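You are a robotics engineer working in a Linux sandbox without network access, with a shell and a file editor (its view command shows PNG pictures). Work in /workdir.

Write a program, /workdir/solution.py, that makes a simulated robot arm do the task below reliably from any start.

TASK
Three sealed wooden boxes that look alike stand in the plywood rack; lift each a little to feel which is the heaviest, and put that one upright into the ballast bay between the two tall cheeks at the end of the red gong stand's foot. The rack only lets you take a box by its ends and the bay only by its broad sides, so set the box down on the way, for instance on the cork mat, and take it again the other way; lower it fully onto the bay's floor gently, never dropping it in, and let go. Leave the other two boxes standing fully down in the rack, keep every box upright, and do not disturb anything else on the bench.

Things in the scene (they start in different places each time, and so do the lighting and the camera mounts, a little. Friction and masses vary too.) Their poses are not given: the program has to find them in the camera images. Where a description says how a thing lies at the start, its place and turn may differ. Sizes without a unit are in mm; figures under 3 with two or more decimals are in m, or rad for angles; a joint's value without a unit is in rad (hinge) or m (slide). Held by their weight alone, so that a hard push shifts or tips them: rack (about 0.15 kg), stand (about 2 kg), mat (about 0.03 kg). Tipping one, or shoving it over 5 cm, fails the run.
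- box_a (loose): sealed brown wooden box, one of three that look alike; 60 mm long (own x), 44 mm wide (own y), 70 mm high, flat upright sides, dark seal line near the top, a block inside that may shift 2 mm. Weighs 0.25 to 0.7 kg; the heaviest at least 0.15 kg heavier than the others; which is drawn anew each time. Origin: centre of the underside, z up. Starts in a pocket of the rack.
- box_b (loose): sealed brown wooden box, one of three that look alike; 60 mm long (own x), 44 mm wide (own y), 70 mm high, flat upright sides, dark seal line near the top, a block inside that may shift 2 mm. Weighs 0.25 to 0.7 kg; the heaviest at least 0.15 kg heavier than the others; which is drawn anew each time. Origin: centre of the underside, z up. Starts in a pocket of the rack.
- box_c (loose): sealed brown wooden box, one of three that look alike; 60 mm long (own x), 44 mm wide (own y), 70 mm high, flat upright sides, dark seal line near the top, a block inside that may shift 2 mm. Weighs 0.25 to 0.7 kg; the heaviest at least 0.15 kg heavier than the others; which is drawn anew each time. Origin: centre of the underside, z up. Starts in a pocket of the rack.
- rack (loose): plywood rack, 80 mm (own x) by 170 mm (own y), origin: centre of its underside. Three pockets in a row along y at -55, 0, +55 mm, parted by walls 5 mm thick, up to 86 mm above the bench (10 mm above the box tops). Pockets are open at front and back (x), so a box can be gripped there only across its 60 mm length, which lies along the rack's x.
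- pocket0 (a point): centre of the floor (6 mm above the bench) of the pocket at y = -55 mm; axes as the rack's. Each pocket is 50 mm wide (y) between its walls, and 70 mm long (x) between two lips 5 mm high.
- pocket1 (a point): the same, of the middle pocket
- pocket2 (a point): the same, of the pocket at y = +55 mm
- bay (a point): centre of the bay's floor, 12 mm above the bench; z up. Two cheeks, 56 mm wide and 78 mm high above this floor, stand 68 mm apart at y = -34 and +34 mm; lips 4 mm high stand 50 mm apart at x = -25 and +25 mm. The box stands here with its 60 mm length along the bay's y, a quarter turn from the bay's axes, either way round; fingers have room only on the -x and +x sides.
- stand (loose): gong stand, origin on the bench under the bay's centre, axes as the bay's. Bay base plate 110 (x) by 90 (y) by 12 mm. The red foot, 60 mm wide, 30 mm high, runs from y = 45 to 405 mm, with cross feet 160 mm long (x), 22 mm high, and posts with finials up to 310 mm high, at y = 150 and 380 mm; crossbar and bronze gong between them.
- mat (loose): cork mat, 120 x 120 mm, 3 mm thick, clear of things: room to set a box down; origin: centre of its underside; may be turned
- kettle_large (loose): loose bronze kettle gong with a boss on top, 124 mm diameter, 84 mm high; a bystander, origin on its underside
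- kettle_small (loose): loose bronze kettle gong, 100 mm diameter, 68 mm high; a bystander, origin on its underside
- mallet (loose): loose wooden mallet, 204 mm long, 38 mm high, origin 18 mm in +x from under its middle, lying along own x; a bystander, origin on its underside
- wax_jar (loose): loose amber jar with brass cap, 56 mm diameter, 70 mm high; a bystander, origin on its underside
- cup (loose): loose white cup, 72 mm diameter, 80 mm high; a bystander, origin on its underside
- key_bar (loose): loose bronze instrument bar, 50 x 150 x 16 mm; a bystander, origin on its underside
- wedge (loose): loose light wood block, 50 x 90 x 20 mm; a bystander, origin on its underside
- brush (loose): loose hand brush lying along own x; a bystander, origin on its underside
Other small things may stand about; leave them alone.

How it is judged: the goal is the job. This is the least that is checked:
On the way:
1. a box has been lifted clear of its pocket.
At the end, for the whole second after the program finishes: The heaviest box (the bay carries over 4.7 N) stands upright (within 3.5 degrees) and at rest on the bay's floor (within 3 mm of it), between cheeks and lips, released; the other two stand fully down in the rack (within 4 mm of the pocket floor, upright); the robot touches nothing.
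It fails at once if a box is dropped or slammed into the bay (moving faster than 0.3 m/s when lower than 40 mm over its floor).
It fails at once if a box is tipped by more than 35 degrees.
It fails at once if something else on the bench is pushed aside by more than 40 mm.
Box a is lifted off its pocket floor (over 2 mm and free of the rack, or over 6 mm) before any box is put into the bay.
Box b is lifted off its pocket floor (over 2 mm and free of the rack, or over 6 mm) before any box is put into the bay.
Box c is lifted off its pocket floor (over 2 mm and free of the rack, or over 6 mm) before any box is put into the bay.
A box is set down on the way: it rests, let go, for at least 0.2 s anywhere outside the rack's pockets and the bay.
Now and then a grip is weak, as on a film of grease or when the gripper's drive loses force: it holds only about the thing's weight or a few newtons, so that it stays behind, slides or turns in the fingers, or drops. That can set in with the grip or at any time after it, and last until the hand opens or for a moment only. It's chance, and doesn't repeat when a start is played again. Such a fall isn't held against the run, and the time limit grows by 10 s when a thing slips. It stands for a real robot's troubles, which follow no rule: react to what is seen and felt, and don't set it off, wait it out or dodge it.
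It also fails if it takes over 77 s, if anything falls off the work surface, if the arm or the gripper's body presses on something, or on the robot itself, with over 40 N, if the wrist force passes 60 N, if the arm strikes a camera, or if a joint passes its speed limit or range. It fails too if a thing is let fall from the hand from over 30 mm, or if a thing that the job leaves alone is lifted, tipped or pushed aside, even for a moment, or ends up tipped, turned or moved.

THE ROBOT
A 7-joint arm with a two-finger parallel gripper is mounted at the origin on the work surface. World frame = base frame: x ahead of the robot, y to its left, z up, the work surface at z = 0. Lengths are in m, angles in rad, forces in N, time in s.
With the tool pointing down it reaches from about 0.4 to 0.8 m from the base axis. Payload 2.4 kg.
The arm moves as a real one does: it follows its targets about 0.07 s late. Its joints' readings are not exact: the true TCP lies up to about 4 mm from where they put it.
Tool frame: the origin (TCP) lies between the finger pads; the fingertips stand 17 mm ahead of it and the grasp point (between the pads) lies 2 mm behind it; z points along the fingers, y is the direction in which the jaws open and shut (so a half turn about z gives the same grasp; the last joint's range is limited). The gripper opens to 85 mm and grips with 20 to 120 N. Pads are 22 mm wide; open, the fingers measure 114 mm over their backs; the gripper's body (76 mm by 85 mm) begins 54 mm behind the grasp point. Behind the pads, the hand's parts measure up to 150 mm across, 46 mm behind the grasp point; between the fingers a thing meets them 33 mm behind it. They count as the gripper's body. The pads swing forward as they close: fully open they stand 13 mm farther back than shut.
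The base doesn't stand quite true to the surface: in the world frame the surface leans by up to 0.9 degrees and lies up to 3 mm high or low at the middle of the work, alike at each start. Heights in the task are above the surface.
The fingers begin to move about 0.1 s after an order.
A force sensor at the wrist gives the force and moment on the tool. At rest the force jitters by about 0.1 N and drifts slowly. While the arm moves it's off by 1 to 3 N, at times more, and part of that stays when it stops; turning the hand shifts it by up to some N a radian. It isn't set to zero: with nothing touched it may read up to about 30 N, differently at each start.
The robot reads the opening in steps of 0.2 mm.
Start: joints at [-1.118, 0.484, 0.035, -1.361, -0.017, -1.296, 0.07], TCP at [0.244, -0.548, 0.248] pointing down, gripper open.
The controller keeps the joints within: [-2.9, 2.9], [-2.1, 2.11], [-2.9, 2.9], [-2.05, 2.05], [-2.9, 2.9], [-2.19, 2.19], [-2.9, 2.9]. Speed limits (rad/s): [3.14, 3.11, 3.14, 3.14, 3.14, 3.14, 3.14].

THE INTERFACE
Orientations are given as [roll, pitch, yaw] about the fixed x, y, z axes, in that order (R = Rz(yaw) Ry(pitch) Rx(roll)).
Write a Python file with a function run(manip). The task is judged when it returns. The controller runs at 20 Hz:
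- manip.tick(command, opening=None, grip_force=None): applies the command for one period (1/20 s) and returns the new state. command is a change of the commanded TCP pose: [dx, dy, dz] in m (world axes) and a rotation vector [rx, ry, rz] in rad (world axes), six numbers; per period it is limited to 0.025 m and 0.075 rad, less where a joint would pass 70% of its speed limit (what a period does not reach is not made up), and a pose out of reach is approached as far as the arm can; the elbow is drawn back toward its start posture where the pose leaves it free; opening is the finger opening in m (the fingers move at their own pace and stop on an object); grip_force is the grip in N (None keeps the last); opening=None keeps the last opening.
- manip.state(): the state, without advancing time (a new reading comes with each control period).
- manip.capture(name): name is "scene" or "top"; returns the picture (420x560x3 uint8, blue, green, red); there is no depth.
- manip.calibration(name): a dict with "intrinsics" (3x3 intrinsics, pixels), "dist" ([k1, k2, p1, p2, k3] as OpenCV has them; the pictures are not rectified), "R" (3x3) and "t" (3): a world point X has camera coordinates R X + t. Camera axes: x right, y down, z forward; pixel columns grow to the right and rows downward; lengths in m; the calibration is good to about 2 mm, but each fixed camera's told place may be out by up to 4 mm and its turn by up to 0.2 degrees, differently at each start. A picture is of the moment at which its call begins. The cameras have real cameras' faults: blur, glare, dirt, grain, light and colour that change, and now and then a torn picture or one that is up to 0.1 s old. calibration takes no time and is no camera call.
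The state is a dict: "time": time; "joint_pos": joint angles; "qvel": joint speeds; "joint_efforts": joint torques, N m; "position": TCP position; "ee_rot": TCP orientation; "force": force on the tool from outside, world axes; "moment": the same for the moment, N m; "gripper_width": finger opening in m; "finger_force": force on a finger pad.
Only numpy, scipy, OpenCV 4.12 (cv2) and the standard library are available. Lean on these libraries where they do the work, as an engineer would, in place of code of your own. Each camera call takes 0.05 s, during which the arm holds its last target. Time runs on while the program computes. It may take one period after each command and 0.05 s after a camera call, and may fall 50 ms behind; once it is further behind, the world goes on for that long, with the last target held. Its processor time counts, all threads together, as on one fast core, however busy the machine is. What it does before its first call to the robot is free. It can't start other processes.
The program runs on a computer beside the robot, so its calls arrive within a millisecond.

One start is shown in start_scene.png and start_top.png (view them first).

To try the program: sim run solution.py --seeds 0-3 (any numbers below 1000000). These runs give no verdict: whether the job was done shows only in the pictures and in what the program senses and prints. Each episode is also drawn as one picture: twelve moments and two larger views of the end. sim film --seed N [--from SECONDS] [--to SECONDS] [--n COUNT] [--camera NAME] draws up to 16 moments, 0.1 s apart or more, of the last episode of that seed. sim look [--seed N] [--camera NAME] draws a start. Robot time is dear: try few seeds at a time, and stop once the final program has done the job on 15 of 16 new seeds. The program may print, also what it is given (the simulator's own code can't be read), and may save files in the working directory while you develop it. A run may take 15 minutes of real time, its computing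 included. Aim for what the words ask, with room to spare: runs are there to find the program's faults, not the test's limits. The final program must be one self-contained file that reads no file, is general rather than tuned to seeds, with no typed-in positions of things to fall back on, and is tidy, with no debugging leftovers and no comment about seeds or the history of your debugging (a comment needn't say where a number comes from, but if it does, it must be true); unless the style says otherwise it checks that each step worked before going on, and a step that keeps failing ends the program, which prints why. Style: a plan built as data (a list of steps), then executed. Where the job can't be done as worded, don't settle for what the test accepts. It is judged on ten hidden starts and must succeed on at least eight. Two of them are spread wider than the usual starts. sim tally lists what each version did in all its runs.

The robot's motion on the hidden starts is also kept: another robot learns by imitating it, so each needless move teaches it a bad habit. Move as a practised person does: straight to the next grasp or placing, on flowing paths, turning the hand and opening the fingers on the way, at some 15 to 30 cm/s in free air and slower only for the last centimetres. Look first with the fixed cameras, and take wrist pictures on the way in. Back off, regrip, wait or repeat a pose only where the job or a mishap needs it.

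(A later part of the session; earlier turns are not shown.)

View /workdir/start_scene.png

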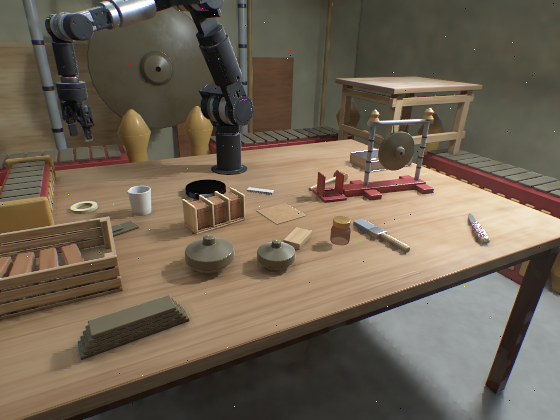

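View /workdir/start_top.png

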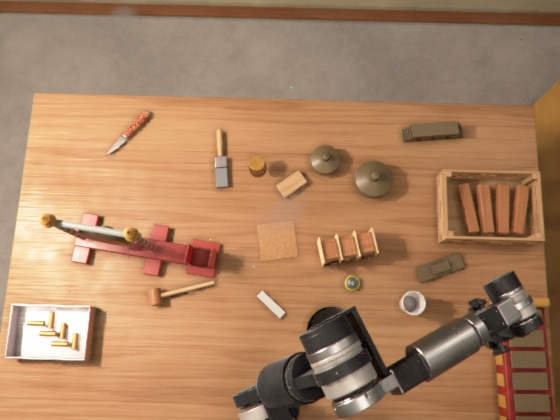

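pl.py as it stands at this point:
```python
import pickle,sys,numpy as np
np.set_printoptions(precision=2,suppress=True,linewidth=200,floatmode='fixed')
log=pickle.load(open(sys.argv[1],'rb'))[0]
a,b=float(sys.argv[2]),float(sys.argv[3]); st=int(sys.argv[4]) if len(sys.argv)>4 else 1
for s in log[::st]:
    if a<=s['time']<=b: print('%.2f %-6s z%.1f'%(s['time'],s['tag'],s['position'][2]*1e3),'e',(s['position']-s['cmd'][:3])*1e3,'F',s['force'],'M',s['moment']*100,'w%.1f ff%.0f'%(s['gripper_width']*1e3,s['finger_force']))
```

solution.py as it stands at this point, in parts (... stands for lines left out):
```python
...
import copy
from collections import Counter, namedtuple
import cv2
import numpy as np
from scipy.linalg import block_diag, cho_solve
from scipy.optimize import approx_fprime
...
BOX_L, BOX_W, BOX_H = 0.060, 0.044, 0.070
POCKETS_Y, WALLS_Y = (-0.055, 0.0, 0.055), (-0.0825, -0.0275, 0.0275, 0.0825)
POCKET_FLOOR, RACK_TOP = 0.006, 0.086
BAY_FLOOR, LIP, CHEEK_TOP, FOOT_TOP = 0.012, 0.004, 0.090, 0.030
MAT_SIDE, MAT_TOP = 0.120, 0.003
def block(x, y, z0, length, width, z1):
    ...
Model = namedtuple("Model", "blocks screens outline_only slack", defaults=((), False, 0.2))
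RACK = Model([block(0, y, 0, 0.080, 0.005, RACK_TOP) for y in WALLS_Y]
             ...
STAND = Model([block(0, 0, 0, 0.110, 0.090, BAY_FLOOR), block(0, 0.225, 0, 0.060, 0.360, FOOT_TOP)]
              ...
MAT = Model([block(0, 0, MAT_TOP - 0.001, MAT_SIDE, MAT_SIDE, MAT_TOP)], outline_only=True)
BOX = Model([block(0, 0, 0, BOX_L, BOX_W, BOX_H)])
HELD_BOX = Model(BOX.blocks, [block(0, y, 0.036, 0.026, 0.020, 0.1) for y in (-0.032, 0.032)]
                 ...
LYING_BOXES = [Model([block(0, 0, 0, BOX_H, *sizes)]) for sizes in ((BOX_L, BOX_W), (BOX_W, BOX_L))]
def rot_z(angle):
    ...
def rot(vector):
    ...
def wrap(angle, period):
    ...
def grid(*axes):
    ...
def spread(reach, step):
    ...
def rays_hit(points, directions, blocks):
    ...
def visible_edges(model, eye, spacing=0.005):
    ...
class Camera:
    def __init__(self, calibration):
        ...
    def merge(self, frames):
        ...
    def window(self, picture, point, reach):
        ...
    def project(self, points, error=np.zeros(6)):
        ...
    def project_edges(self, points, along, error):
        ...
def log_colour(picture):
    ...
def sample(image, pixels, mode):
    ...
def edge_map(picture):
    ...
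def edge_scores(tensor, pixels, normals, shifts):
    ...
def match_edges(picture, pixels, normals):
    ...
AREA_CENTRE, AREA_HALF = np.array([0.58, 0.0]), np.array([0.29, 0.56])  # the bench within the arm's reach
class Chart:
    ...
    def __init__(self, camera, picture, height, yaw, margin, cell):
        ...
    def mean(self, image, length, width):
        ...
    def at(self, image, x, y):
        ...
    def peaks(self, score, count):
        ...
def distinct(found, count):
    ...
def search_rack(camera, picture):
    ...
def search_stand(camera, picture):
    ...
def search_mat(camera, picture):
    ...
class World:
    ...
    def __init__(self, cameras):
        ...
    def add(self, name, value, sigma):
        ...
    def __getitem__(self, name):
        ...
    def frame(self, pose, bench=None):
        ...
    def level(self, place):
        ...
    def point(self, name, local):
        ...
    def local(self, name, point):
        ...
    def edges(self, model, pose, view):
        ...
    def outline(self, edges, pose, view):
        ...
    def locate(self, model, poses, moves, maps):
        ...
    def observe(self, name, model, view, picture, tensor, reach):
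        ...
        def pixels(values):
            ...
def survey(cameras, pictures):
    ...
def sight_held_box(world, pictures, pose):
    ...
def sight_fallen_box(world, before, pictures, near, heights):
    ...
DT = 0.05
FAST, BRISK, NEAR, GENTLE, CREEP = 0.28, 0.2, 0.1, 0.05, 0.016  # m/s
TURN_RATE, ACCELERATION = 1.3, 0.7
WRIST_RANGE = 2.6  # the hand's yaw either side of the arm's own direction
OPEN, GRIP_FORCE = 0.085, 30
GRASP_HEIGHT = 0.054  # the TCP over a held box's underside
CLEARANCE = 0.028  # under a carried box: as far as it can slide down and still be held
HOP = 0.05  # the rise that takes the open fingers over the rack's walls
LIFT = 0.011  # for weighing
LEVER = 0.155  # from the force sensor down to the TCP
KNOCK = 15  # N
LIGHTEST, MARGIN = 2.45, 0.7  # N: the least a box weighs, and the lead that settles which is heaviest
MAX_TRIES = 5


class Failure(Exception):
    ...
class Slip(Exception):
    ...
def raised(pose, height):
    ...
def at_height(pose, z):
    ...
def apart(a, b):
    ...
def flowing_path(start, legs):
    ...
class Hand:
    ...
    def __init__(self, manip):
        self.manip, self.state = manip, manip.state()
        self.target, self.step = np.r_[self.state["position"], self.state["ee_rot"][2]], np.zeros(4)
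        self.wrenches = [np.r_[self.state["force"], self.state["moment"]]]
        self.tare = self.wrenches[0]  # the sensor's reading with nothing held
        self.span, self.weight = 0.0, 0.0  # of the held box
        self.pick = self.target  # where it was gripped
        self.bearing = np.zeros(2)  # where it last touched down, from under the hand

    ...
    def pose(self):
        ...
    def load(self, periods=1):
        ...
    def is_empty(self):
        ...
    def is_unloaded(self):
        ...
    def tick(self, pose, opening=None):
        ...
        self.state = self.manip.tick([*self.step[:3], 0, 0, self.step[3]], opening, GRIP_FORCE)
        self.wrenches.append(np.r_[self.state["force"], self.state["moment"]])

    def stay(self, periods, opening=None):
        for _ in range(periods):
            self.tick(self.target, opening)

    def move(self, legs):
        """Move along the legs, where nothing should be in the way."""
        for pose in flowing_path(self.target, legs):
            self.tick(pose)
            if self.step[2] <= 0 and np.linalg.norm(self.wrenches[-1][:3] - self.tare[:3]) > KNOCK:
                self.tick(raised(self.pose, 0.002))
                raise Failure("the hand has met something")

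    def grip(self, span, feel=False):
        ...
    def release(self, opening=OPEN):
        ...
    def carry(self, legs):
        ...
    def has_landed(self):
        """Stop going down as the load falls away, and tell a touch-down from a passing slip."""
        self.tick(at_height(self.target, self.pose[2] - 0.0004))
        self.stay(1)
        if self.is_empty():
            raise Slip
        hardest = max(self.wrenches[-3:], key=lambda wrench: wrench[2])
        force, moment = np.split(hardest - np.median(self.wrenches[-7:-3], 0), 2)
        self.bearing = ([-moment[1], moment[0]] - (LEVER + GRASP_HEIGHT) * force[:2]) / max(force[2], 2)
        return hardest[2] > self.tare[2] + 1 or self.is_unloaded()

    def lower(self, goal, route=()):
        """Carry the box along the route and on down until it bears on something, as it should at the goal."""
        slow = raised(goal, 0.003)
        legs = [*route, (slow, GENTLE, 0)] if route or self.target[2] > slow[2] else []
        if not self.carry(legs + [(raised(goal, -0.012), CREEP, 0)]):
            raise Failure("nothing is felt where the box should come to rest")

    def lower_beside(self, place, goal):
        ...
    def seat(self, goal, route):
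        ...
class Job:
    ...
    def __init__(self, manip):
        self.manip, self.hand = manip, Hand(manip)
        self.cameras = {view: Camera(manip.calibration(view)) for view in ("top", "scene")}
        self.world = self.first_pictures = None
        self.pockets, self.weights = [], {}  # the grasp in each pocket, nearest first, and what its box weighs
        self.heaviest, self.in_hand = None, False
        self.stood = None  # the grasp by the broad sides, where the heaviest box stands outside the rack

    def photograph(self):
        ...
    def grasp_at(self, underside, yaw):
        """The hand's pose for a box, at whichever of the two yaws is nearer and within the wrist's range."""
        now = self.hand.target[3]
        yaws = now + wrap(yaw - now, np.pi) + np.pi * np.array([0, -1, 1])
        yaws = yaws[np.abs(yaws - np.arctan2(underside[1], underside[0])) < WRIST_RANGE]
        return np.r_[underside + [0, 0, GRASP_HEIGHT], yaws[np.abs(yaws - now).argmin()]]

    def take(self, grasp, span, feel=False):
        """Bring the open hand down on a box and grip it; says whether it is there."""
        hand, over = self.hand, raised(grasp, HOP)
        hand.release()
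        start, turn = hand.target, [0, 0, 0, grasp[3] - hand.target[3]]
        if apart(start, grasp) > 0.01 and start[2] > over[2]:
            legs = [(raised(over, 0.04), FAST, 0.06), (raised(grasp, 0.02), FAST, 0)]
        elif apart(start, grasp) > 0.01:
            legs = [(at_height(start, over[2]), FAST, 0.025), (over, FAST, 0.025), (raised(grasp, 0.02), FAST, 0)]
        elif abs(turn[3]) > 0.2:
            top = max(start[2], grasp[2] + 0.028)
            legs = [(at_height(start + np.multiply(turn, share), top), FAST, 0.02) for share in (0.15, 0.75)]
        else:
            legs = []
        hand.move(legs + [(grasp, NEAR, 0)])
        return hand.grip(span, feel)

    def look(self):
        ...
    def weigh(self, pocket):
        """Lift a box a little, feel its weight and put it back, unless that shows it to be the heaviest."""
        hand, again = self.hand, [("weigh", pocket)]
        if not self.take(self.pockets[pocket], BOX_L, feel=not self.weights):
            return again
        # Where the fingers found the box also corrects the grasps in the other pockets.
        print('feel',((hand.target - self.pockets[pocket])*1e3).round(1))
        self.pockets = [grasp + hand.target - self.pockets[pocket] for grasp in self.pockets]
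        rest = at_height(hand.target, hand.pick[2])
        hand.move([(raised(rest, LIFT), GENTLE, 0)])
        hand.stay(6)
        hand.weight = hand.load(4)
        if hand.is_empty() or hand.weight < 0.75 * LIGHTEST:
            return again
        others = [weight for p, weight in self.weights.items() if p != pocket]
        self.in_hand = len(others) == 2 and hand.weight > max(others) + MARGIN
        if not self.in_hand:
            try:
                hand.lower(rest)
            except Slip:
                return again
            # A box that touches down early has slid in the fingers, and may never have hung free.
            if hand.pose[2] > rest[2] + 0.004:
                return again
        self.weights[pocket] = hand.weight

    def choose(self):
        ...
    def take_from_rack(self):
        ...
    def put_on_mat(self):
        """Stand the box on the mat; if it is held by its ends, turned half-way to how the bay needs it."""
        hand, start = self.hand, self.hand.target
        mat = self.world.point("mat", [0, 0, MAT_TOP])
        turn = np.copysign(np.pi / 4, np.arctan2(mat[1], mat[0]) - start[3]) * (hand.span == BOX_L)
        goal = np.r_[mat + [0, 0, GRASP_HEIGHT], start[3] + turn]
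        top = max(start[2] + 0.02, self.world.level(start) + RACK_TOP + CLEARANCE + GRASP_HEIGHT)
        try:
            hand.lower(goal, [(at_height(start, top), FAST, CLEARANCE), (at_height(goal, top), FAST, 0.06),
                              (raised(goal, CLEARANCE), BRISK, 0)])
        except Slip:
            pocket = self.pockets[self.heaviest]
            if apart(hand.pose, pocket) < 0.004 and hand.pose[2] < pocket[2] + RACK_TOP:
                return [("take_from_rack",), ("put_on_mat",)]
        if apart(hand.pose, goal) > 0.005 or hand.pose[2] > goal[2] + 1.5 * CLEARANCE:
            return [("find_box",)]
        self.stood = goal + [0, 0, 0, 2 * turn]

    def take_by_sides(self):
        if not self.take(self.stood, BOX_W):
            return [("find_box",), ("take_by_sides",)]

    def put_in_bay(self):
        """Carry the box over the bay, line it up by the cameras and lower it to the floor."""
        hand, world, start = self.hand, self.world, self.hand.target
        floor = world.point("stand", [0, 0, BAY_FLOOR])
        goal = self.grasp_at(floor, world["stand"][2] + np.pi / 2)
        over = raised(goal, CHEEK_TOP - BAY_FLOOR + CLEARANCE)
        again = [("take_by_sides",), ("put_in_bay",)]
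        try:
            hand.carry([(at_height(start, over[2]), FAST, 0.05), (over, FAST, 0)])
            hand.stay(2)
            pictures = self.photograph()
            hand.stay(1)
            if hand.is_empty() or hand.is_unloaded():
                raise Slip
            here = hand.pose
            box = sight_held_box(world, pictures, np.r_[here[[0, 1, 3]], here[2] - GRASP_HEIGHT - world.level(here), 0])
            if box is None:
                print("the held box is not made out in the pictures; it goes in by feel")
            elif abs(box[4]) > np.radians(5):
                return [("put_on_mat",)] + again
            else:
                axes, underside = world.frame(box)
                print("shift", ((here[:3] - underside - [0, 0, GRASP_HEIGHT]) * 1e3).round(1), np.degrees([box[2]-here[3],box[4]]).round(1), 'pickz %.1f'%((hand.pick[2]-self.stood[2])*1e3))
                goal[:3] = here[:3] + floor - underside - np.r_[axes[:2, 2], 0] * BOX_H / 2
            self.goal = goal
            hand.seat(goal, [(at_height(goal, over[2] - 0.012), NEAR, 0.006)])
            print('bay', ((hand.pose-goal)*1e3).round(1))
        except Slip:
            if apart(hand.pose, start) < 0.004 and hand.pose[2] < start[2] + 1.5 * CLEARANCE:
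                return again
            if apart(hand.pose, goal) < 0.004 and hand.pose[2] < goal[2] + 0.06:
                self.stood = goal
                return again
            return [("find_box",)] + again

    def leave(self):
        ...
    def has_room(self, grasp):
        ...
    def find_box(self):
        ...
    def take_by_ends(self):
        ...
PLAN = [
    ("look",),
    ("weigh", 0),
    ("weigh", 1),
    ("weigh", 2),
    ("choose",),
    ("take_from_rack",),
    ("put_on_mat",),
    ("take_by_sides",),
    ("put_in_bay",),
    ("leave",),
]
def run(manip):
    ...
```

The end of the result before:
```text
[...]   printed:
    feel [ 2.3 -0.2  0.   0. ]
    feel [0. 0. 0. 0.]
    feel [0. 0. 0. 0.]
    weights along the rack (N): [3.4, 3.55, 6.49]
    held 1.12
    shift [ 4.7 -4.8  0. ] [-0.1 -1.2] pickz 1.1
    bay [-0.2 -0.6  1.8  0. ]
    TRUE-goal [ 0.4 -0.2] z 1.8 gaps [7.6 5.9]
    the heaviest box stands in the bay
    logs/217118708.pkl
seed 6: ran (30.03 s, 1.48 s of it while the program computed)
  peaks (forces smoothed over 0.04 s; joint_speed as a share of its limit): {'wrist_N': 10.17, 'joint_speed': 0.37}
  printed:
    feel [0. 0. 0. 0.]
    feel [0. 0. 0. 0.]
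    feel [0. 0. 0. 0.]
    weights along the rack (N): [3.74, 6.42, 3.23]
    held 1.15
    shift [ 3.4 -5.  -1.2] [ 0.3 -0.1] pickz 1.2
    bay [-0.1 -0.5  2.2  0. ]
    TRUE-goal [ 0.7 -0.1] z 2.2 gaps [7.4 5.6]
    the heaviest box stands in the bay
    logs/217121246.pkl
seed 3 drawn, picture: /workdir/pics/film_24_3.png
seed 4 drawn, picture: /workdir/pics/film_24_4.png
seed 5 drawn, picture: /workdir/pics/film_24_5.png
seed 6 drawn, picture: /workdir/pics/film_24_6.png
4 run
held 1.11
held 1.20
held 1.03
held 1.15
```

```bash
cd /workdir; python3 pl.py logs/217142042.pkl 3.4 5.2 | cut -c1-150;python3 pl.py logs/217123579.pkl 3.6 5.2 | cut -c1-150;  python3 pl.py logs/217142042.pkl 17.2 18.6 | cut -c1-150
python3 - <<'E'
s=open('solution.py').read()
def rep(a,b):
    global s
    assert a in s,a
    s=s.replace(a,b)
def between(a,b,new):
    global s
    i=s.index(a); j=s.index(b,i); s=s[:i]+new+s[j:]
between('    def move(self','    def grip(','''    def follow(self, legs, limit):
        """Move along the legs; says whether the end was reached without meeting a force over the limit."""
        for pose in flowing_path(self.target, legs):
            self.tick(pose)
            if self.step[2] <= 0 and np.linalg.norm(self.wrenches[-1][:3] - self.tare[:3]) > limit:
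                self.tick(raised(self.pose, 0.002))
                self.note_bearing(LEVER)
                return False
        return True

    def move(self, legs):
        if not self.follow(legs, KNOCK):
            raise Failure("the hand has met something")

    def straddle(self, legs):
        """Come down round a box whose place is not exact, making way if a fingertip lands on it."""
        goal, jaws = legs[-1][0], rot_z(legs[-1][0][3])[:2, 1]
        for _ in range(3):
            if self.follow(legs, KNOCK / 2):
                return
            goal = goal + np.r_[0.007 * np.sign(self.bearing @ jaws) * jaws, 0, 0]
            legs = [(at_height(goal, self.target[2]), GENTLE, 0), (goal, GENTLE, 0)]
        raise Failure("the fingers do not go down beside the box")

    def note_bearing(self, lever):
        """Work out where the hardest of the last periods' pushes from below acted, and return its wrench."""
        hardest = max(self.wrenches[-3:], key=lambda wrench: wrench[2])
        force, moment = np.split(hardest - np.median(self.wrenches[-7:-3], 0), 2)
        self.bearing = ([-moment[1], moment[0]] - lever * force[:2]) / max(force[2], 2)
        return hardest

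''')
between('        hardest = max(self.wrenches[-3:], key=lambda wrench: wrench[2])\n        force, moment = np.split(hardest - np.median(self.wrenches[-7:-3], 0), 2)\n        self.bearing = ([-moment[1], moment[0]] - (LEVER','    def lower(','''        return self.note_bearing(LEVER + GRASP_HEIGHT)[2] > self.tare[2] + 1 or self.is_unloaded()

''')
rep('self.wrenches = [np.r_[self.state["force"], self.state["moment"]]]','self.wrenches = [np.r_[self.state["force"], self.state["moment"]]] * 7')
between('        start, turn = hand.target','    def look','''        start, turn = hand.target, np.array([0, 0, 0, grasp[3] - hand.target[3]])
        near = raised(grasp, 0.032 if feel else 0.02)
        if apart(start, grasp) > 0.01 and start[2] > over[2]:
            legs = [(raised(over, 0.04), FAST, 0.06), (near, FAST, 0)]
        elif apart(start, grasp) > 0.01:
            legs = [(at_height(start, over[2]), FAST, 0.025), (over, FAST, 0.025), (near, FAST, 0)]
        elif abs(turn[3]) > 0.2:
            top = max(start[2], grasp[2] + 0.028)
            legs = [(at_height(start + share * turn, top), FAST, 0.02) for share in (0.15, 0.75)]
        else:
            legs = []
        hand.straddle(legs + [(grasp, GENTLE if feel else NEAR, 0)])
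        return hand.grip(span, feel)

''')
rep('''        print('feel',((hand.target - self.pockets[pocket])*1e3).round(1))
        self.pockets = [grasp + hand.target - self.pockets[pocket] for grasp in self.pockets]
''','''        error = hand.target - self.pockets[pocket]
        if error.any(): print('feel',(error*1e3).round(1))
        self.pockets, self.offset = [grasp + error for grasp in self.pockets], self.offset + error[:3]
''')
rep("also corrects the grasps in the other pockets.","also corrects all the grasps to come.")
rep("return np.r_[underside + [0, 0, GRASP_HEIGHT], yaws","return np.r_[underside + self.offset + [0, 0, GRASP_HEIGHT], yaws")
rep("goal = np.r_[mat + [0, 0, GRASP_HEIGHT]","goal = np.r_[mat + self.offset + [0, 0, GRASP_HEIGHT]")
rep("        self.heaviest, self.in_hand = None, False\n","        self.offset = np.zeros(3)  # from where the cameras see a thing to where the hand finds it\n        self.heaviest, self.in_hand = None, False\n")
rep('''            here = hand.pose
            box = sight_held_box(world, pictures, np.r_[here[[0, 1, 3]], here[2] - GRASP_HEIGHT - world.level(here), 0])
''','''            here = hand.pose
            x, y, z = here[:3] - self.offset - [0, 0, GRASP_HEIGHT]
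            box = sight_held_box(world, pictures, np.array([x, y, here[3], z - world.level(here), 0]))
''')
rep("goal[:3] = here[:3] + floor - underside - np.r_[axes[:2, 2], 0] * BOX_H / 2","goal[:3] = here[:3] + floor - underside + np.r_[-axes[:2, 2] * BOX_H / 2, SEEN_HIGH]")
rep("LEVER = 0.155","SEEN_HIGH = 0.0018  # a held box's underside looks this much higher in the pictures than touch-downs show it\nLEVER = 0.155")
rep('''        if not self.take(self.stood, BOX_W):''','''        if not self.take(self.stood, BOX_W, feel=apart(self.stood, self.hand.target) > 0.01):''')
open('solution.py','w').write(s)
E
cat > inj.py <<'E'

_tick=Hand.tick; _st={'n':0,'done':False}
def _t2(self,pose,opening=None):
    f=_s._getframe(); names=[]
    while f: names.append(f.f_code.co_name); f=f.f_back
    if INJ[0] in names and not _st['done']:
        _st['n']+=1
        if _st['n']==INJ[1]: opening=self.span+0.004; print('INJECT',self.pose.round(3),self.state['time'])
        if _st['n']==INJ[1]+4: opening=self.span-0.012; _st['done']=True
    _tick(self,pose,opening)
Hand.tick=_t2
E
cat > runinj.sh <<'E'
# seed step tick
(cat solution.py devtail.py; echo "INJ=('$2',$3)"; cat inj.py) > dev_$1.py; sim run dev_$1.py --seeds $1 | grep -v '^1 run'; rm dev_$1.py
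E
bash runinj.sh 7 put_on_mat 24;  bash runinj.sh 8 put_in_bay 17; bash runinj.sh 9 put_on_mat 12
```

```text
3.42 weigh/take/move z135.4 e [-5.60 -2.02 15.42] F [5.77 0.40 1.21] M [  2.42 -11.76   5.86] w85.5 ff0
3.48 weigh/take/move z123.7 e [-2.87 -0.73 15.46] F [6.44 0.47 0.89] M [  1.83 -14.47   4.53] w85.5 ff0
3.52 weigh/take/move z111.9 e [-0.45  0.19 13.95] F [ 6.18  0.27 -0.04] M [ -0.70 -13.56   5.66] w85.5 ff0
3.58 weigh/take/move z100.8 e [ 1.02  0.80 11.60] F [5.59 0.18 0.09] M [  0.77 -11.19   3.45] w85.5 ff0
3.62 weigh/take/move z91.3 e [1.29 1.23 8.97] F [ 5.95 -0.40 -0.52] M [ 0.31 -8.47  4.87] w85.5 ff0
3.67 weigh/take/move z83.6 e [1.00 1.41 6.64] F [ 5.40 -0.33 -0.40] M [-0.82 -5.29  4.44] w85.5 ff0
3.73 weigh/take/move z77.9 e [0.95 1.57 5.88] F [5.77 0.23 0.15] M [ 0.92 -9.10  5.10] w85.5 ff0
3.77 weigh/take/move z73.4 e [1.19 1.38 6.34] F [ 5.84 -0.18  0.44] M [-1.79 -7.17  4.67] w85.5 ff0
3.83 weigh/take/move z69.2 e [1.51 1.09 6.44] F [ 5.96 -0.18  0.17] M [-1.71 -7.65  4.41] w85.5 ff0
3.88 weigh/take/move z65.0 e [1.51 0.89 4.90] F [ 5.61 -0.16 -0.06] M [ -0.97 -10.62   4.10] w85.5 ff0
3.92 weigh/take/move z61.7 e [1.12 0.85 2.41] F [6.00 0.11 0.10] M [-0.33 -7.38  3.75] w85.5 ff0
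3.98 weigh/take/grip z59.8 e [0.66 0.77 0.52] F [ 5.56 -0.35 -0.01] M [-1.06 -6.60  4.35] w85.5 ff0
4.03 weigh/take/grip z59.4 e [0.43 0.46 0.15] F [ 5.70 -0.33  0.10] M [ 2.03 -7.84  3.78] w85.5 ff0
4.08 weigh/take/grip z59.4 e [0.29 0.13 0.17] F [ 5.41 -0.20  0.16] M [ 0.08 -8.21  3.49] w82.5 ff0
4.12 weigh/take/grip z59.5 e [ 0.14 -0.13  0.21] F [ 5.60 -0.22  0.51] M [-0.52 -8.66  4.44] w79.6 ff0
4.17 weigh/take/grip z59.5 e [-0.01 -0.35  0.21] F [ 5.71 -0.16  0.33] M [-0.20 -6.81  5.22] w76.7 ff0
4.22 weigh/take/grip z59.5 e [-0.14 -0.54  0.21] F [ 5.72 -0.00  0.26] M [-2.55 -7.52  4.99] w73.6 ff0
4.28 weigh/take/grip z59.5 e [-0.25 -0.71  0.23] F [ 5.84 -0.21  0.31] M [ 0.65 -8.42  3.55] w70.7 ff0
4.33 weigh/take/grip z59.5 e [-0.35 -0.88  0.24] F [ 5.58 -0.28  0.20] M [ 0.15 -6.98  3.63] w67.6 ff0
4.38 weigh/take/grip z59.5 e [-0.44 -1.02  0.25] F [ 5.64 -0.32  0.36] M [-0.96 -7.71  4.82] w64.7 ff0
4.42 weigh/take/grip z59.5 e [-0.58 -1.25  0.28] F [ 5.57 -0.52  0.99] M [-3.13  0.48  3.74] w61.6 ff0
4.47 weigh/take/grip z59.7 e [-0.55 -1.47  0.42] F [ 5.44 -0.09 10.99] M [ 4.79 26.46  2.14] w59.6 ff36
4.53 weigh/take/grip z59.7 e [-0.54 -1.46  0.44] F [ 4.72 -0.79  2.31] M [-8.73 25.03  4.95] w59.6 ff34
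4.58 weigh/move z59.7 e [-0.52 -1.45 -0.21] F [ 4.22 -0.52  1.87] M [-5.01 32.73  4.81] w59.6 ff35
4.62 weigh/move z59.8 e [-0.35 -1.24 -1.99] F [ 5.46 -0.25 -3.32] M [-2.30 -7.25  5.42] w59.6 ff34
4.67 weigh/move z60.4 e [-0.35 -0.62 -3.49] F [ 5.69 -0.23 -3.32] M [ -0.42 -10.09   5.01] w59.6 ff34
4.72 weigh/move z61.8 e [-0.69  0.13 -4.20] F [ 5.67  0.09 -3.61] M [ 0.97 -9.27  4.66] w59.6 ff34
4.78 weigh/move z63.8 e [-0.99  0.58 -4.35] F [ 5.25 -0.06 -3.77] M [ 2.70 -6.39  4.93] w59.6 ff34
4.83 weigh/move z66.3 e [-0.93  0.60 -3.72] F [ 5.38  0.22 -3.41] M [ 2.13 -5.94  3.96] w59.6 ff34
4.88 weigh/move z68.9 e [-0.55  0.30 -1.82] F [ 5.67  0.27 -3.13] M [ 2.07 -7.41  5.04] w59.6 ff34
4.92 weigh  z70.7 e [-0.06 -0.07 -0.01] F [ 5.83 -0.23 -3.03] M [-0.57 -7.53  4.45] w59.6 ff34
4.97 weigh  z71.4 e [ 0.21 -0.26  0.68] F [ 5.61 -0.27 -2.90] M [-1.72 -6.97  5.88] w59.6 ff34
5.03 weigh  z71.4 e [ 0.18 -0.20  0.65] F [ 5.49 -0.19 -3.67] M [-0.07 -6.30  3.84] w59.6 ff34
5.08 weigh  z71.4 e [ 0.19 -0.16  0.66] F [ 5.72 -0.43 -3.36] M [ 0.51 -6.00  3.85] w59.6 ff34
5.12 weigh  z71.4 e [ 0.20 -0.14  0.66] F [ 5.73 -0.10 -3.28] M [ 1.41 -6.22  4.95] w59.6 ff34
5.17 weigh  z71.4 e [ 0.17 -0.22  0.66] F [ 5.44 -0.37 -3.41] M [ 1.09 -7.37  3.98] w59.6 ff34
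3.60 weigh/take/move z98.9 e [ 0.55  0.47 12.65] F [-12.81   0.56  -4.43] M [-4.11 35.08 15.45] w85.5 ff0
3.65 weigh/take/move z89.2 e [0.55 0.90 9.91] F [-14.09   0.05  -5.96] M [-2.24 39.34 14.51] w85.5 ff0
3.70 weigh/take/move z81.4 e [0.13 0.91 7.45] F [-14.08  -0.59  -4.76] M [-7.19 41.56 14.92] w85.5 ff0
3.75 weigh/take/move z75.5 e [-0.00  0.92  6.54] F [-13.88  -0.46  -4.37] M [-6.69 41.51 13.46] w85.5 ff0
3.80 weigh/take/move z70.9 e [0.25 0.68 6.83] F [-13.94  -0.61  -4.12] M [-5.04 39.94 14.47] w85.5 ff0
3.85 weigh/take/move z66.5 e [0.56 0.30 6.78] F [-14.01  -0.58  -3.88] M [-6.39 38.29 16.88] w85.5 ff0
3.90 weigh/take/move z62.3 e [ 0.53 -0.03  5.14] F [-14.19  -0.62  -4.96] M [-5.30 38.17 15.71] w85.5 ff0
3.95 weigh/take/move z58.9 e [ 0.17 -0.15  2.60] F [-14.29  -0.68  -4.93] M [-5.22 41.11 16.48] w85.5 ff0
4.00 weigh/take/grip z57.0 e [-0.14 -0.10  0.68] F [-14.02  -0.85  -4.94] M [-5.72 40.09 13.62] w85.5 ff0
4.05 weigh/take/grip z56.5 e [-0.12 -0.13  0.26] F [-13.82  -0.67  -4.48] M [-6.52 40.08 14.28] w85.5 ff0
4.10 weigh/take/grip z56.5 e [-0.04 -0.22  0.25] F [-13.99  -0.53  -4.47] M [-6.39 39.90 13.63] w82.5 ff0
4.15 weigh/take/grip z56.6 e [ 0.53 -0.40  0.36] F [-11.78  -1.27  -2.39] M [-12.86   5.96  12.86] w79.6 ff1
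4.20 weigh/take/grip z56.7 e [-2.06  0.17  0.42] F [-12.69  -0.81  -3.37] M [-10.64  11.09  16.07] w76.7 ff1
4.25 weigh/take/grip z57.2 e [-3.73  0.50  0.89] F [-14.34  -0.56  -4.97] M [-4.75 41.39 14.87] w73.6 ff0
4.30 weigh/take/grip z57.4 e [-4.29  0.59  1.09] F [-14.29  -0.56  -5.06] M [-4.75 43.27 15.10] w70.7 ff0
4.35 weigh/take/grip z57.2 e [-1.65 -0.00  0.97] F [-13.72  -0.74  -4.59] M [-7.32 37.00 14.43] w67.6 ff0
4.40 weigh/take/grip z56.8 e [ 0.60 -0.39  0.53] F [-13.35  -0.73  -4.09] M [-5.96 36.41 14.67] w64.7 ff0
4.45 weigh/take/grip z56.3 e [ 0.35 -0.31 -0.01] F [-14.87  -0.41  -4.83] M [-2.81 46.36 17.01] w61.6 ff0
4.50 weigh/take/grip z56.4 e [ 0.19 -0.37  0.09] F [-14.07   0.98   5.45] M [26.78 83.66 15.27] w59.6 ff37
4.55 weigh/take/grip z56.4 e [ 0.18 -0.37  0.09] F [-14.07   0.37   0.82] M [17.24 66.43 14.64] w59.6 ff36
4.60 weigh/move z56.4 e [ 0.19 -0.36 -0.73] F [-14.70  -0.16  -1.92] M [ 6.93 72.33 13.03] w59.6 ff36
4.65 weigh/move z56.5 e [ 0.17 -0.35 -2.92] F [-13.68  -0.84 -10.61] M [-6.77 35.16 13.82] w59.6 ff35
4.70 weigh/move z57.2 e [-0.25 -0.10 -4.67] F [-13.64  -0.82 -10.92] M [-4.57 39.31 15.05] w59.6 ff35
4.75 weigh/move z58.9 e [-0.96  0.23 -5.36] F [-13.70  -0.71 -10.46] M [-2.56 39.89 15.36] w59.6 ff35
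4.80 weigh/move z61.3 e [-1.47  0.42 -5.22] F [-14.09  -0.80 -10.26] M [-2.30 42.89 15.59] w59.6 ff35
4.85 weigh/move z64.0 e [-1.45  0.39 -3.33] F [-14.03  -0.29  -9.51] M [-2.51 44.70 14.77] w59.6 ff35
4.90 weigh  z66.3 e [-0.82  0.13 -1.06] F [-13.66  -0.43  -9.68] M [-0.42 38.46 14.80] w59.6 ff35
4.95 weigh  z67.5 e [-0.21 -0.19  0.11] F [-13.84  -0.53  -9.71] M [-2.77 36.97 15.52] w59.6 ff35
5.00 weigh  z67.7 e [-0.06 -0.27  0.32] F [-13.83  -0.64 -10.17] M [-4.44 38.74 15.54] w59.6 ff35
5.05 weigh  z67.7 e [-0.13 -0.22  0.31] F [-13.96  -0.54 -10.40] M [-3.00 40.54 14.52] w59.6 ff35
5.10 weigh  z67.7 e [-0.13 -0.21  0.29] F [-14.09  -0.45 -10.54] M [-3.75 42.33 15.13] w59.6 ff35
5.15 weigh  z67.7 e [-0.10 -0.22  0.29] F [-14.05  -0.35 -10.31] M [-2.76 39.05 14.87] w59.6 ff35
5.20 weigh/lower/carry z67.7 e [-0.09 -0.23  1.11] F [-13.97  -0.54 -10.27] M [-0.94 40.26 15.31] w59.6 ff35
17.23 take_by_sides/take/move z59.8 e [ 0.93 -0.38  3.45] F [ 5.46 -0.43 -0.17] M [-0.64 -6.22 -2.69] w85.0 ff0
17.27 take_by_sides/take/move z57.8 e [ 0.81 -0.09  1.99] F [ 5.24 -0.68 -0.80] M [-0.49 -8.31 -0.77] w85.0 ff0
17.32 take_by_sides/take/grip z56.8 e [ 0.82 -0.03  0.97] F [ 5.55 -0.53  0.00] M [ 0.05 -8.07 -0.91] w85.0 ff0
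17.38 take_by_sides/take/grip z56.2 e [ 0.28 -0.08  0.44] F [ 5.44 -0.36  0.22] M [ 2.86 -9.59 -2.92] w85.0 ff0
17.43 take_by_sides/take/grip z56.1 e [-0.31 -0.28  0.25] F [ 4.78 -0.30  0.15] M [-0.21 -3.90 -3.19] w79.5 ff0
17.48 take_by_sides/take/grip z56.2 e [-0.41 -0.58  0.37] F [ 5.10 -0.35  0.23] M [ 0.31 -7.25 -2.32] w72.8 ff0
17.52 take_by_sides/take/grip z56.4 e [-0.23 -0.71  0.56] F [ 5.17 -0.28  0.02] M [-0.12 -6.64 -4.11] w65.8 ff0
17.57 take_by_sides/take/grip z56.5 e [-0.03 -0.67  0.67] F [ 5.05 -0.17  0.24] M [ 0.69 -6.97 -3.51] w58.5 ff0
17.62 take_by_sides/take/grip z56.5 e [ 0.07 -0.55  0.67] F [ 5.08 -0.38  0.13] M [-0.54 -6.00 -3.75] w51.1 ff0
17.68 take_by_sides/take/grip z56.7 e [ 0.50 -0.72  0.86] F [ 7.95 -0.40 17.37] M [62.01 19.61 -0.80] w43.6 ff23
17.73 take_by_sides/take/grip z56.8 e [ 0.54 -0.71  0.95] F [ 5.23 -0.88  1.08] M [-1.98  5.58 -0.87] w43.6 ff31
17.77 put_in_bay/carry z56.8 e [ 0.52 -0.71 -0.22] F [ 6.91 -1.07 -0.42] M [-14.30 -35.06  -1.43] w43.6 ff31
17.82 put_in_bay/carry z56.8 e [ 0.22 -0.39 -2.48] F [ 5.63  0.02 -6.55] M [ -1.45 -15.90  -2.81] w43.6 ff31
17.88 put_in_bay/carry z57.4 e [-0.77  0.05 -6.24] F [ 5.74 -0.06 -3.58] M [  0.46 -15.36  -2.76] w43.6 ff31
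17.93 put_in_bay/carry z60.3 e [-1.29  0.10 -9.40] F [ 5.85 -0.51 -3.63] M [-14.02 -22.58  -1.59] w43.7 ff26
17.98 put_in_bay/carry z66.0 e [ -1.29   0.03 -11.49] F [ 5.28 -0.06 -2.24] M [-2.83 -8.81 -1.63] w43.7 ff13
18.02 put_in_bay/carry z74.1 e [ -1.15   0.11 -12.99] F [ 4.48 -0.07 -1.37] M [11.50  3.40 -1.68] w43.7 ff10
18.07 put_in_bay/carry z83.9 e [ -0.93   0.24 -14.41] F [ 3.85  0.99 -1.32] M [16.16 11.09 -3.37] w43.7 ff7
18.12 put_in_bay/carry z95.3 e [ -0.64   0.26 -16.03] F [ 4.88 -0.58 -0.60] M [ 0.67 -8.41 -2.75] w40.5 ff0
18.18 take_by_sides/take/release z107.5 e [ 0.41 -0.03 -3.84] F [ 5.48 -1.14  2.44] M [-0.01 -3.84 -2.21] w33.1 ff0
18.23 take_by_sides/take/release z114.7 e [ 2.65 -0.37  3.36] F [ 6.17 -0.26  2.82] M [ -1.51 -11.48  -3.35] w32.0 ff0
18.27 take_by_sides/take/release z115.8 e [ 2.85 -0.49  4.47] F [ 5.75 -0.15  1.05] M [  1.39 -10.27  -1.33] w37.9 ff0
18.32 take_by_sides/take/release z114.7 e [ 1.80 -0.51  3.39] F [5.34 0.03 0.87] M [ 0.09 -5.49 -2.63] w45.3 ff0
18.38 take_by_sides/take/release z113.3 e [ 0.89 -0.52  1.97] F [ 5.16 -0.08  0.34] M [-0.76 -5.87 -2.42] w52.7 ff0
18.43 take_by_sides/take/release z112.1 e [ 0.11 -0.45  0.75] F [ 4.97 -0.26  0.17] M [-1.28 -5.40 -0.90] w60.1 ff0
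18.48 take_by_sides/take/move z111.2 e [-0.55 -0.33  0.95] F [ 5.05 -0.11  0.12] M [ 1.53 -6.59 -3.32] w67.3 ff0
18.52 take_by_sides/take/move z110.3 e [-0.93 -0.28  2.43] F [ 5.29 -0.04  0.86] M [-0.43 -4.14 -3.39] w74.1 ff0
18.57 take_by_sides/take/move z108.5 e [-0.41 -0.32  5.01] F [ 5.13 -0.05  0.80] M [ 1.58 -6.34 -3.58] w80.7 ff0
seed 7: ran (25.77 s, 1.37 s of it while the program computed)
  peaks (forces smoothed over 0.04 s; joint_speed as a share of its limit): {'wrist_N': 11.43, 'joint_speed': 0.28}
  printed:
    feel [-2.3  0.3  0.   0. ]
    weights along the rack (N): [3.42, 3.21, 6.27]
    INJECT [ 0.631  0.019  0.168 -1.221] 12.6417
    ('put_on_mat',) has not worked out at 12.9 s; next: [('find_box',)]
    fallen [(1.28, array([0.613, 0.094, 0.489, 0.003, 0.   ])), (0.96, array([0.611, 0.093, 0.977, 0.006, 0.   ])), (0.98, array([0.617, 0.09 , 0.977, 0.002, 0.   ]))]
    held 1.18
    shift [ 1.7 -3.4  1.2] [0.1 0.2] pickz 1.0
    bay [-0.2 -0.6 -0.7  0. ]
    the heaviest box stands in the bay
    logs/217270764.pkl
seed 7 drawn, picture: /workdir/pics/film_25_7.png
seed 8: ran (27.21 s, 1.41 s of it while the program computed)
  peaks (forces smoothed over 0.04 s; joint_speed as a share of its limit): {'wrist_N': 32.43, 'joint_speed': 0.36}
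  printed:
    feel [2.3 0.5 0.  0. ]
    ('weigh', 0) has not worked out at 5.3 s; next: [('weigh', 0)]
    ('weigh', 2) has not worked out at 13.4 s; next: [('weigh', 2)]
    weights along the rack (N): [6.65, 3.47, 3.77]
    INJECT [0.589 0.045 0.169 1.067] 23.4167
    ('put_in_bay',) has not worked out at 23.7 s; next: [('find_box',), ('take_by_sides',), ('put_in_bay',)]
    fallen [(0.86, array([ 0.546,  0.174,  0.908, -0.003,  0.   ])), (1.16, array([ 0.54 ,  0.183, -0.681,  0.   ,  0.   ])), (0.88, array([0.582, 0.142, 0.89 , 0.002, 0.   ]))]
    stopped at ('find_box',): the fallen box is not seen standing upright
    logs/217329339.pkl
seed 8 drawn, picture: /workdir/pics/film_26_8.png
seed 9: ran (18.46 s, 1.51 s of it while the program computed)
  peaks (forces smoothed over 0.04 s; joint_speed as a share of its limit): {'wrist_N': 8.52, 'joint_speed': 0.2}
  printed:
    feel [2.3 0.3 0.  0. ]
    weights along the rack (N): [6.5, 3.68, 3.41]
    INJECT [ 0.602 -0.232  0.136 -1.423] 14.4083
    ('put_on_mat',) has not worked out at 14.7 s; next: [('find_box',)]
    fallen [(0.94, array([ 0.615, -0.23 , -1.309,  0.006,  0.   ])), (0.83, array([ 0.587, -0.231,  0.122,  0.082,  0.   ])), (0.91, array([ 0.602, -0.219, -0.227,  0.006,  0.   ]))]
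    stopped at ('find_box',): the fingers have no room round the fallen box
    logs/217366058.pkl
seed 9 drawn, picture: /workdir/pics/film_27_9.png
```

View /workdir/pics/film_26_8.png

View /workdir/pics/film_27_9.png

```bash
cd /workdir; python3 pl.py logs/217329339.pkl 4.5 5.6 | cut -c1-150; python3 pl.py logs/217329339.pkl 12.2 13.6 | cut -c1-150
```

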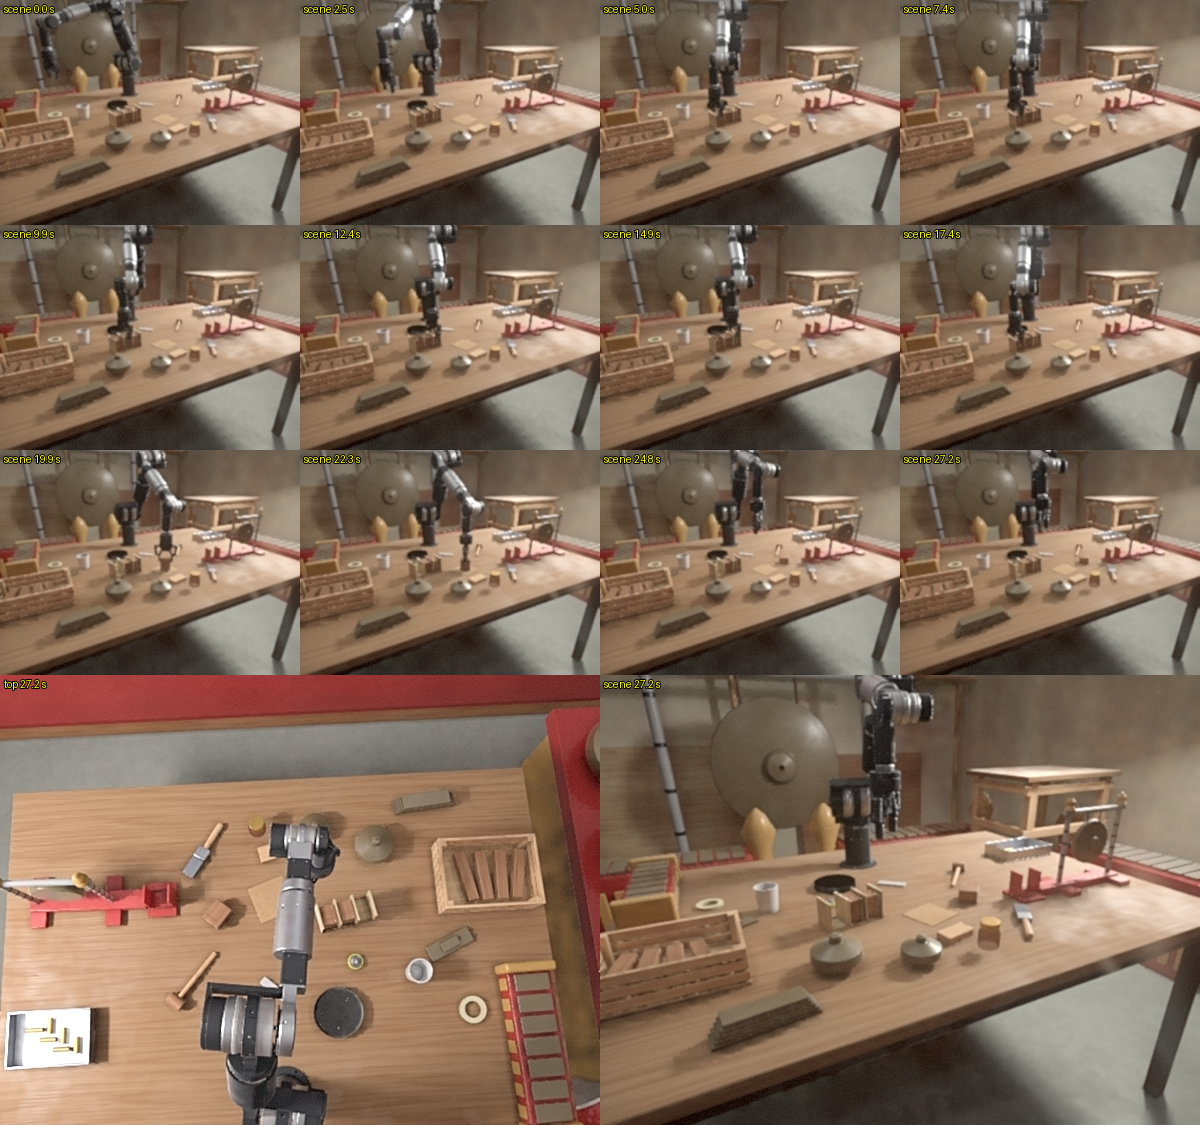

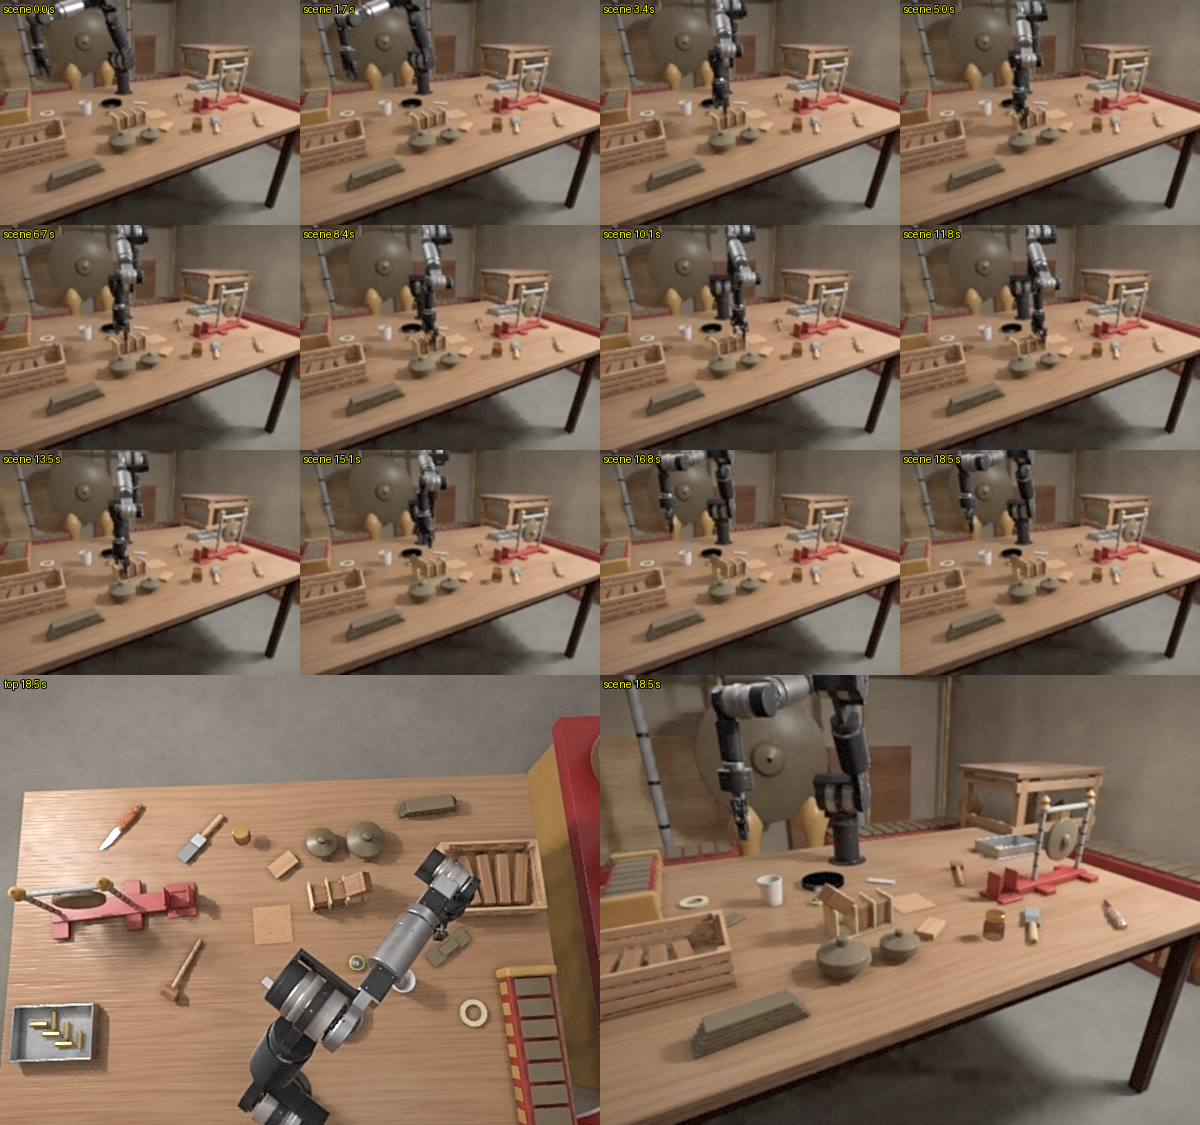

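```text
4.52 weigh/take/grip z57.5 e [-1.92 -0.40  0.17] F [-0.70  0.72  9.70] M [16.03 -3.94  1.03] w61.6 ff0
4.57 weigh/take/grip z58.0 e [-0.89 -0.33  0.58] F [-2.83  0.59 11.81] M [11.51 39.70  1.33] w59.6 ff35
4.62 weigh/take/grip z57.9 e [-0.09 -0.31  0.56] F [-1.97  1.64 11.92] M [25.12 22.63  0.24] w59.6 ff34
4.67 weigh/move/follow z58.0 e [-0.01 -0.32 -0.08] F [-1.93  1.79  9.99] M [29.58 13.62  1.79] w59.6 ff34
4.72 weigh/move/follow z58.0 e [-0.01 -0.28 -1.94] F [0.17 0.28 5.45] M [  6.38 -20.37   1.24] w59.6 ff34
4.77 weigh/move/follow z58.4 e [-0.34 -0.08 -3.64] F [0.34 0.92 6.30] M [ 11.11 -15.65   3.64] w59.6 ff32
4.82 weigh/move/follow z60.0 e [-0.45  0.11 -4.21] F [0.56 1.46 7.83] M [ 18.19 -13.93   1.85] w59.8 ff19
4.87 weigh/move/follow z62.5 e [-0.42  0.05 -3.91] F [-0.39  1.13  9.01] M [16.83  1.97  1.62] w59.8 ff13
4.92 weigh/move/follow z65.2 e [-0.35 -0.19 -3.06] F [-1.14  1.19  8.92] M [14.39 12.82  1.61] w59.8 ff12
4.97 weigh/move/follow z67.7 e [-0.28 -0.46 -1.27] F [-1.96  0.78  9.45] M [ 9.27 22.98  2.78] w59.8 ff11
5.02 weigh  z69.2 e [-0.15 -0.70  0.29] F [-1.82  0.59  9.33] M [12.17 23.19  2.02] w59.8 ff11
5.07 weigh  z69.7 e [-0.05 -0.78  0.78] F [-1.65  0.68  9.21] M [ 8.49 24.05  0.51] w59.8 ff10
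5.12 weigh  z69.7 e [-0.06 -0.77  0.79] F [-1.19  0.30  9.08] M [ 0.34 16.42  1.73] w59.8 ff10
5.17 weigh  z69.8 e [-0.06 -0.73  0.82] F [-1.49  0.19  9.04] M [ 0.87 19.59  2.08] w59.8 ff10
5.22 weigh  z69.8 e [-0.07 -0.71  0.85] F [-1.50  0.20  9.02] M [ 2.16 21.96  0.65] w59.8 ff10
5.27 weigh  z69.8 e [-0.06 -0.69  0.89] F [-1.62  0.19  8.94] M [-0.04 22.95  0.83] w59.8 ff12
5.32 weigh/take/release z69.9 e [-0.02 -0.63  0.93] F [-1.61  0.22  8.78] M [ 1.65 23.25  2.03] w59.8 ff13
5.37 weigh/take/release z69.9 e [ 0.05 -0.57  0.98] F [-1.81  0.19  8.74] M [ 2.82 23.85  0.62] w59.8 ff13
5.42 weigh/take/release z70.0 e [ 0.39 -0.35  1.12] F [-0.35  0.74  9.95] M [14.93 -7.67  1.70] w65.6 ff0
5.47 weigh/take/release z70.2 e [ 0.69 -0.18  1.25] F [-0.16  1.04  9.88] M [17.10 -8.66  4.14] w72.5 ff0
5.52 weigh/take/release z70.2 e [ 0.78 -0.11  1.23] F [-0.20  0.91 10.03] M [15.33 -7.82  1.99] w79.2 ff0
5.57 weigh/take/straddle/follow z70.0 e [ 0.68 -0.10  1.71] F [-0.23  1.17 10.35] M [15.89 -7.21  2.26] w84.5 ff0
12.22 weigh/take/grip z57.0 e [-0.44 -0.19 -0.51] F [-0.52  1.09 10.07] M [14.77 -6.91  1.65] w72.8 ff0
12.27 weigh/take/grip z57.0 e [-0.50 -0.30 -0.48] F [-0.35  0.89 10.08] M [17.20 -6.75  1.20] w65.8 ff0
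12.32 weigh/take/grip z57.3 e [-0.25 -0.42 -0.17] F [-2.22  2.28 15.46] M [28.15 46.92 -3.06] w59.6 ff32
12.37 weigh/take/grip z57.3 e [-0.35 -0.50 -0.13] F [-0.79  1.34  7.19] M [21.63 -0.14  0.35] w59.6 ff33
12.42 weigh/move/follow z57.4 e [-0.38 -0.57 -0.93] F [-0.29  1.04  6.97] M [19.96 -5.53  1.14] w59.6 ff33
12.47 weigh/move/follow z57.6 e [-0.53 -0.68 -2.86] F [0.33 0.90 6.28] M [ 16.19 -11.05  -0.85] w59.6 ff33
12.52 weigh/move/follow z58.9 e [-1.27 -0.68 -4.00] F [-0.50  0.81  6.72] M [16.11 -7.29  2.05] w59.6 ff33
12.57 weigh/move/follow z61.3 e [-1.51 -0.80 -4.03] F [-0.56  1.14  6.80] M [17.45 -1.70  1.64] w59.6 ff29
12.62 weigh/move/follow z64.2 e [-1.15 -0.91 -3.35] F [-0.54  1.08  6.43] M [16.91 -5.35  0.62] w59.4 ff38
12.67 weigh/move/follow z67.0 e [-0.53 -1.00 -1.39] F [-0.52  0.88  6.93] M [17.74 -7.62  1.61] w59.4 ff38
12.72 weigh  z68.8 e [ 0.10 -1.03  0.47] F [-0.08  1.01  7.10] M [17.49 -8.10 -0.03] w59.4 ff38
12.77 weigh  z69.4 e [ 0.40 -0.94  1.08] F [-0.13  0.95  6.86] M [14.53 -8.93  0.93] w59.4 ff38
12.82 weigh  z69.4 e [ 0.32 -0.74  1.06] F [-0.42  0.93  6.39] M [16.76 -3.84 -0.55] w59.4 ff38
12.87 weigh  z69.4 e [ 0.29 -0.60  1.06] F [-0.20  0.82  6.13] M [17.34 -6.22  1.93] w59.4 ff38
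12.92 weigh  z69.4 e [ 0.28 -0.51  1.08] F [-0.33  1.12  6.04] M [17.61 -5.60  1.23] w59.4 ff38
12.97 weigh  z69.4 e [ 0.26 -0.45  1.09] F [-0.21  0.94  6.32] M [19.36 -7.17  0.18] w59.4 ff38
13.02 weigh/lower/carry z69.4 e [ 0.23 -0.41  1.84] F [0.00 0.76 6.54] M [16.29 -9.26  1.02] w59.4 ff38
13.07 weigh/lower/carry z68.8 e [ 0.07 -0.35  3.51] F [-0.41  0.97  6.89] M [17.28 -2.23 -0.04] w59.4 ff38
13.12 weigh/lower/carry z67.4 e [ 0.54 -0.46  4.47] F [-0.25  1.23  6.96] M [17.55 -4.69  1.17] w59.4 ff38
13.17 weigh/lower/carry z65.2 e [ 1.29 -0.62  4.52] F [0.25 0.96 6.65] M [15.30 -9.67  1.84] w59.4 ff38
13.22 weigh/lower/carry z62.6 e [ 1.34 -0.59  2.97] F [-0.30  0.93  5.96] M [15.29 -9.21 -0.59] w59.4 ff38
13.27 weigh/lower/carry z62.0 e [ 1.29 -0.43  3.16] F [-4.03  6.71 51.90] M [ 59.71 152.58  -9.96] w59.6 ff43
13.32 weigh/lower/carry/has_landed z62.1 e [ 1.30 -0.48  0.48] F [-3.17  5.47 36.98] M [ 52.90 110.77  -8.66] w59.4 ff41
13.37 weigh/lower/carry/has_landed z62.3 e [ 1.27 -0.58  0.68] F [-1.05  1.28 11.37] M [13.47 13.88 -1.62] w59.4 ff38
13.42 weigh/take/release z62.3 e [ 1.26 -0.58  0.69] F [-0.54  0.93 10.38] M [ 6.67  8.02 -0.07] w59.4 ff38
13.47 weigh/take/release z62.3 e [ 1.25 -0.59  0.69] F [-0.01  1.16 10.88] M [11.51 -5.71  0.33] w59.4 ff38
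13.52 weigh/take/release z62.2 e [ 1.01 -0.54  0.58] F [-0.00  0.72 10.39] M [15.18 -7.43  0.96] w65.3 ff0
13.57 weigh/take/release z62.1 e [ 0.75 -0.55  0.46] F [-0.35  0.83 10.07] M [16.80 -6.69 -0.04] w72.2 ff0
```

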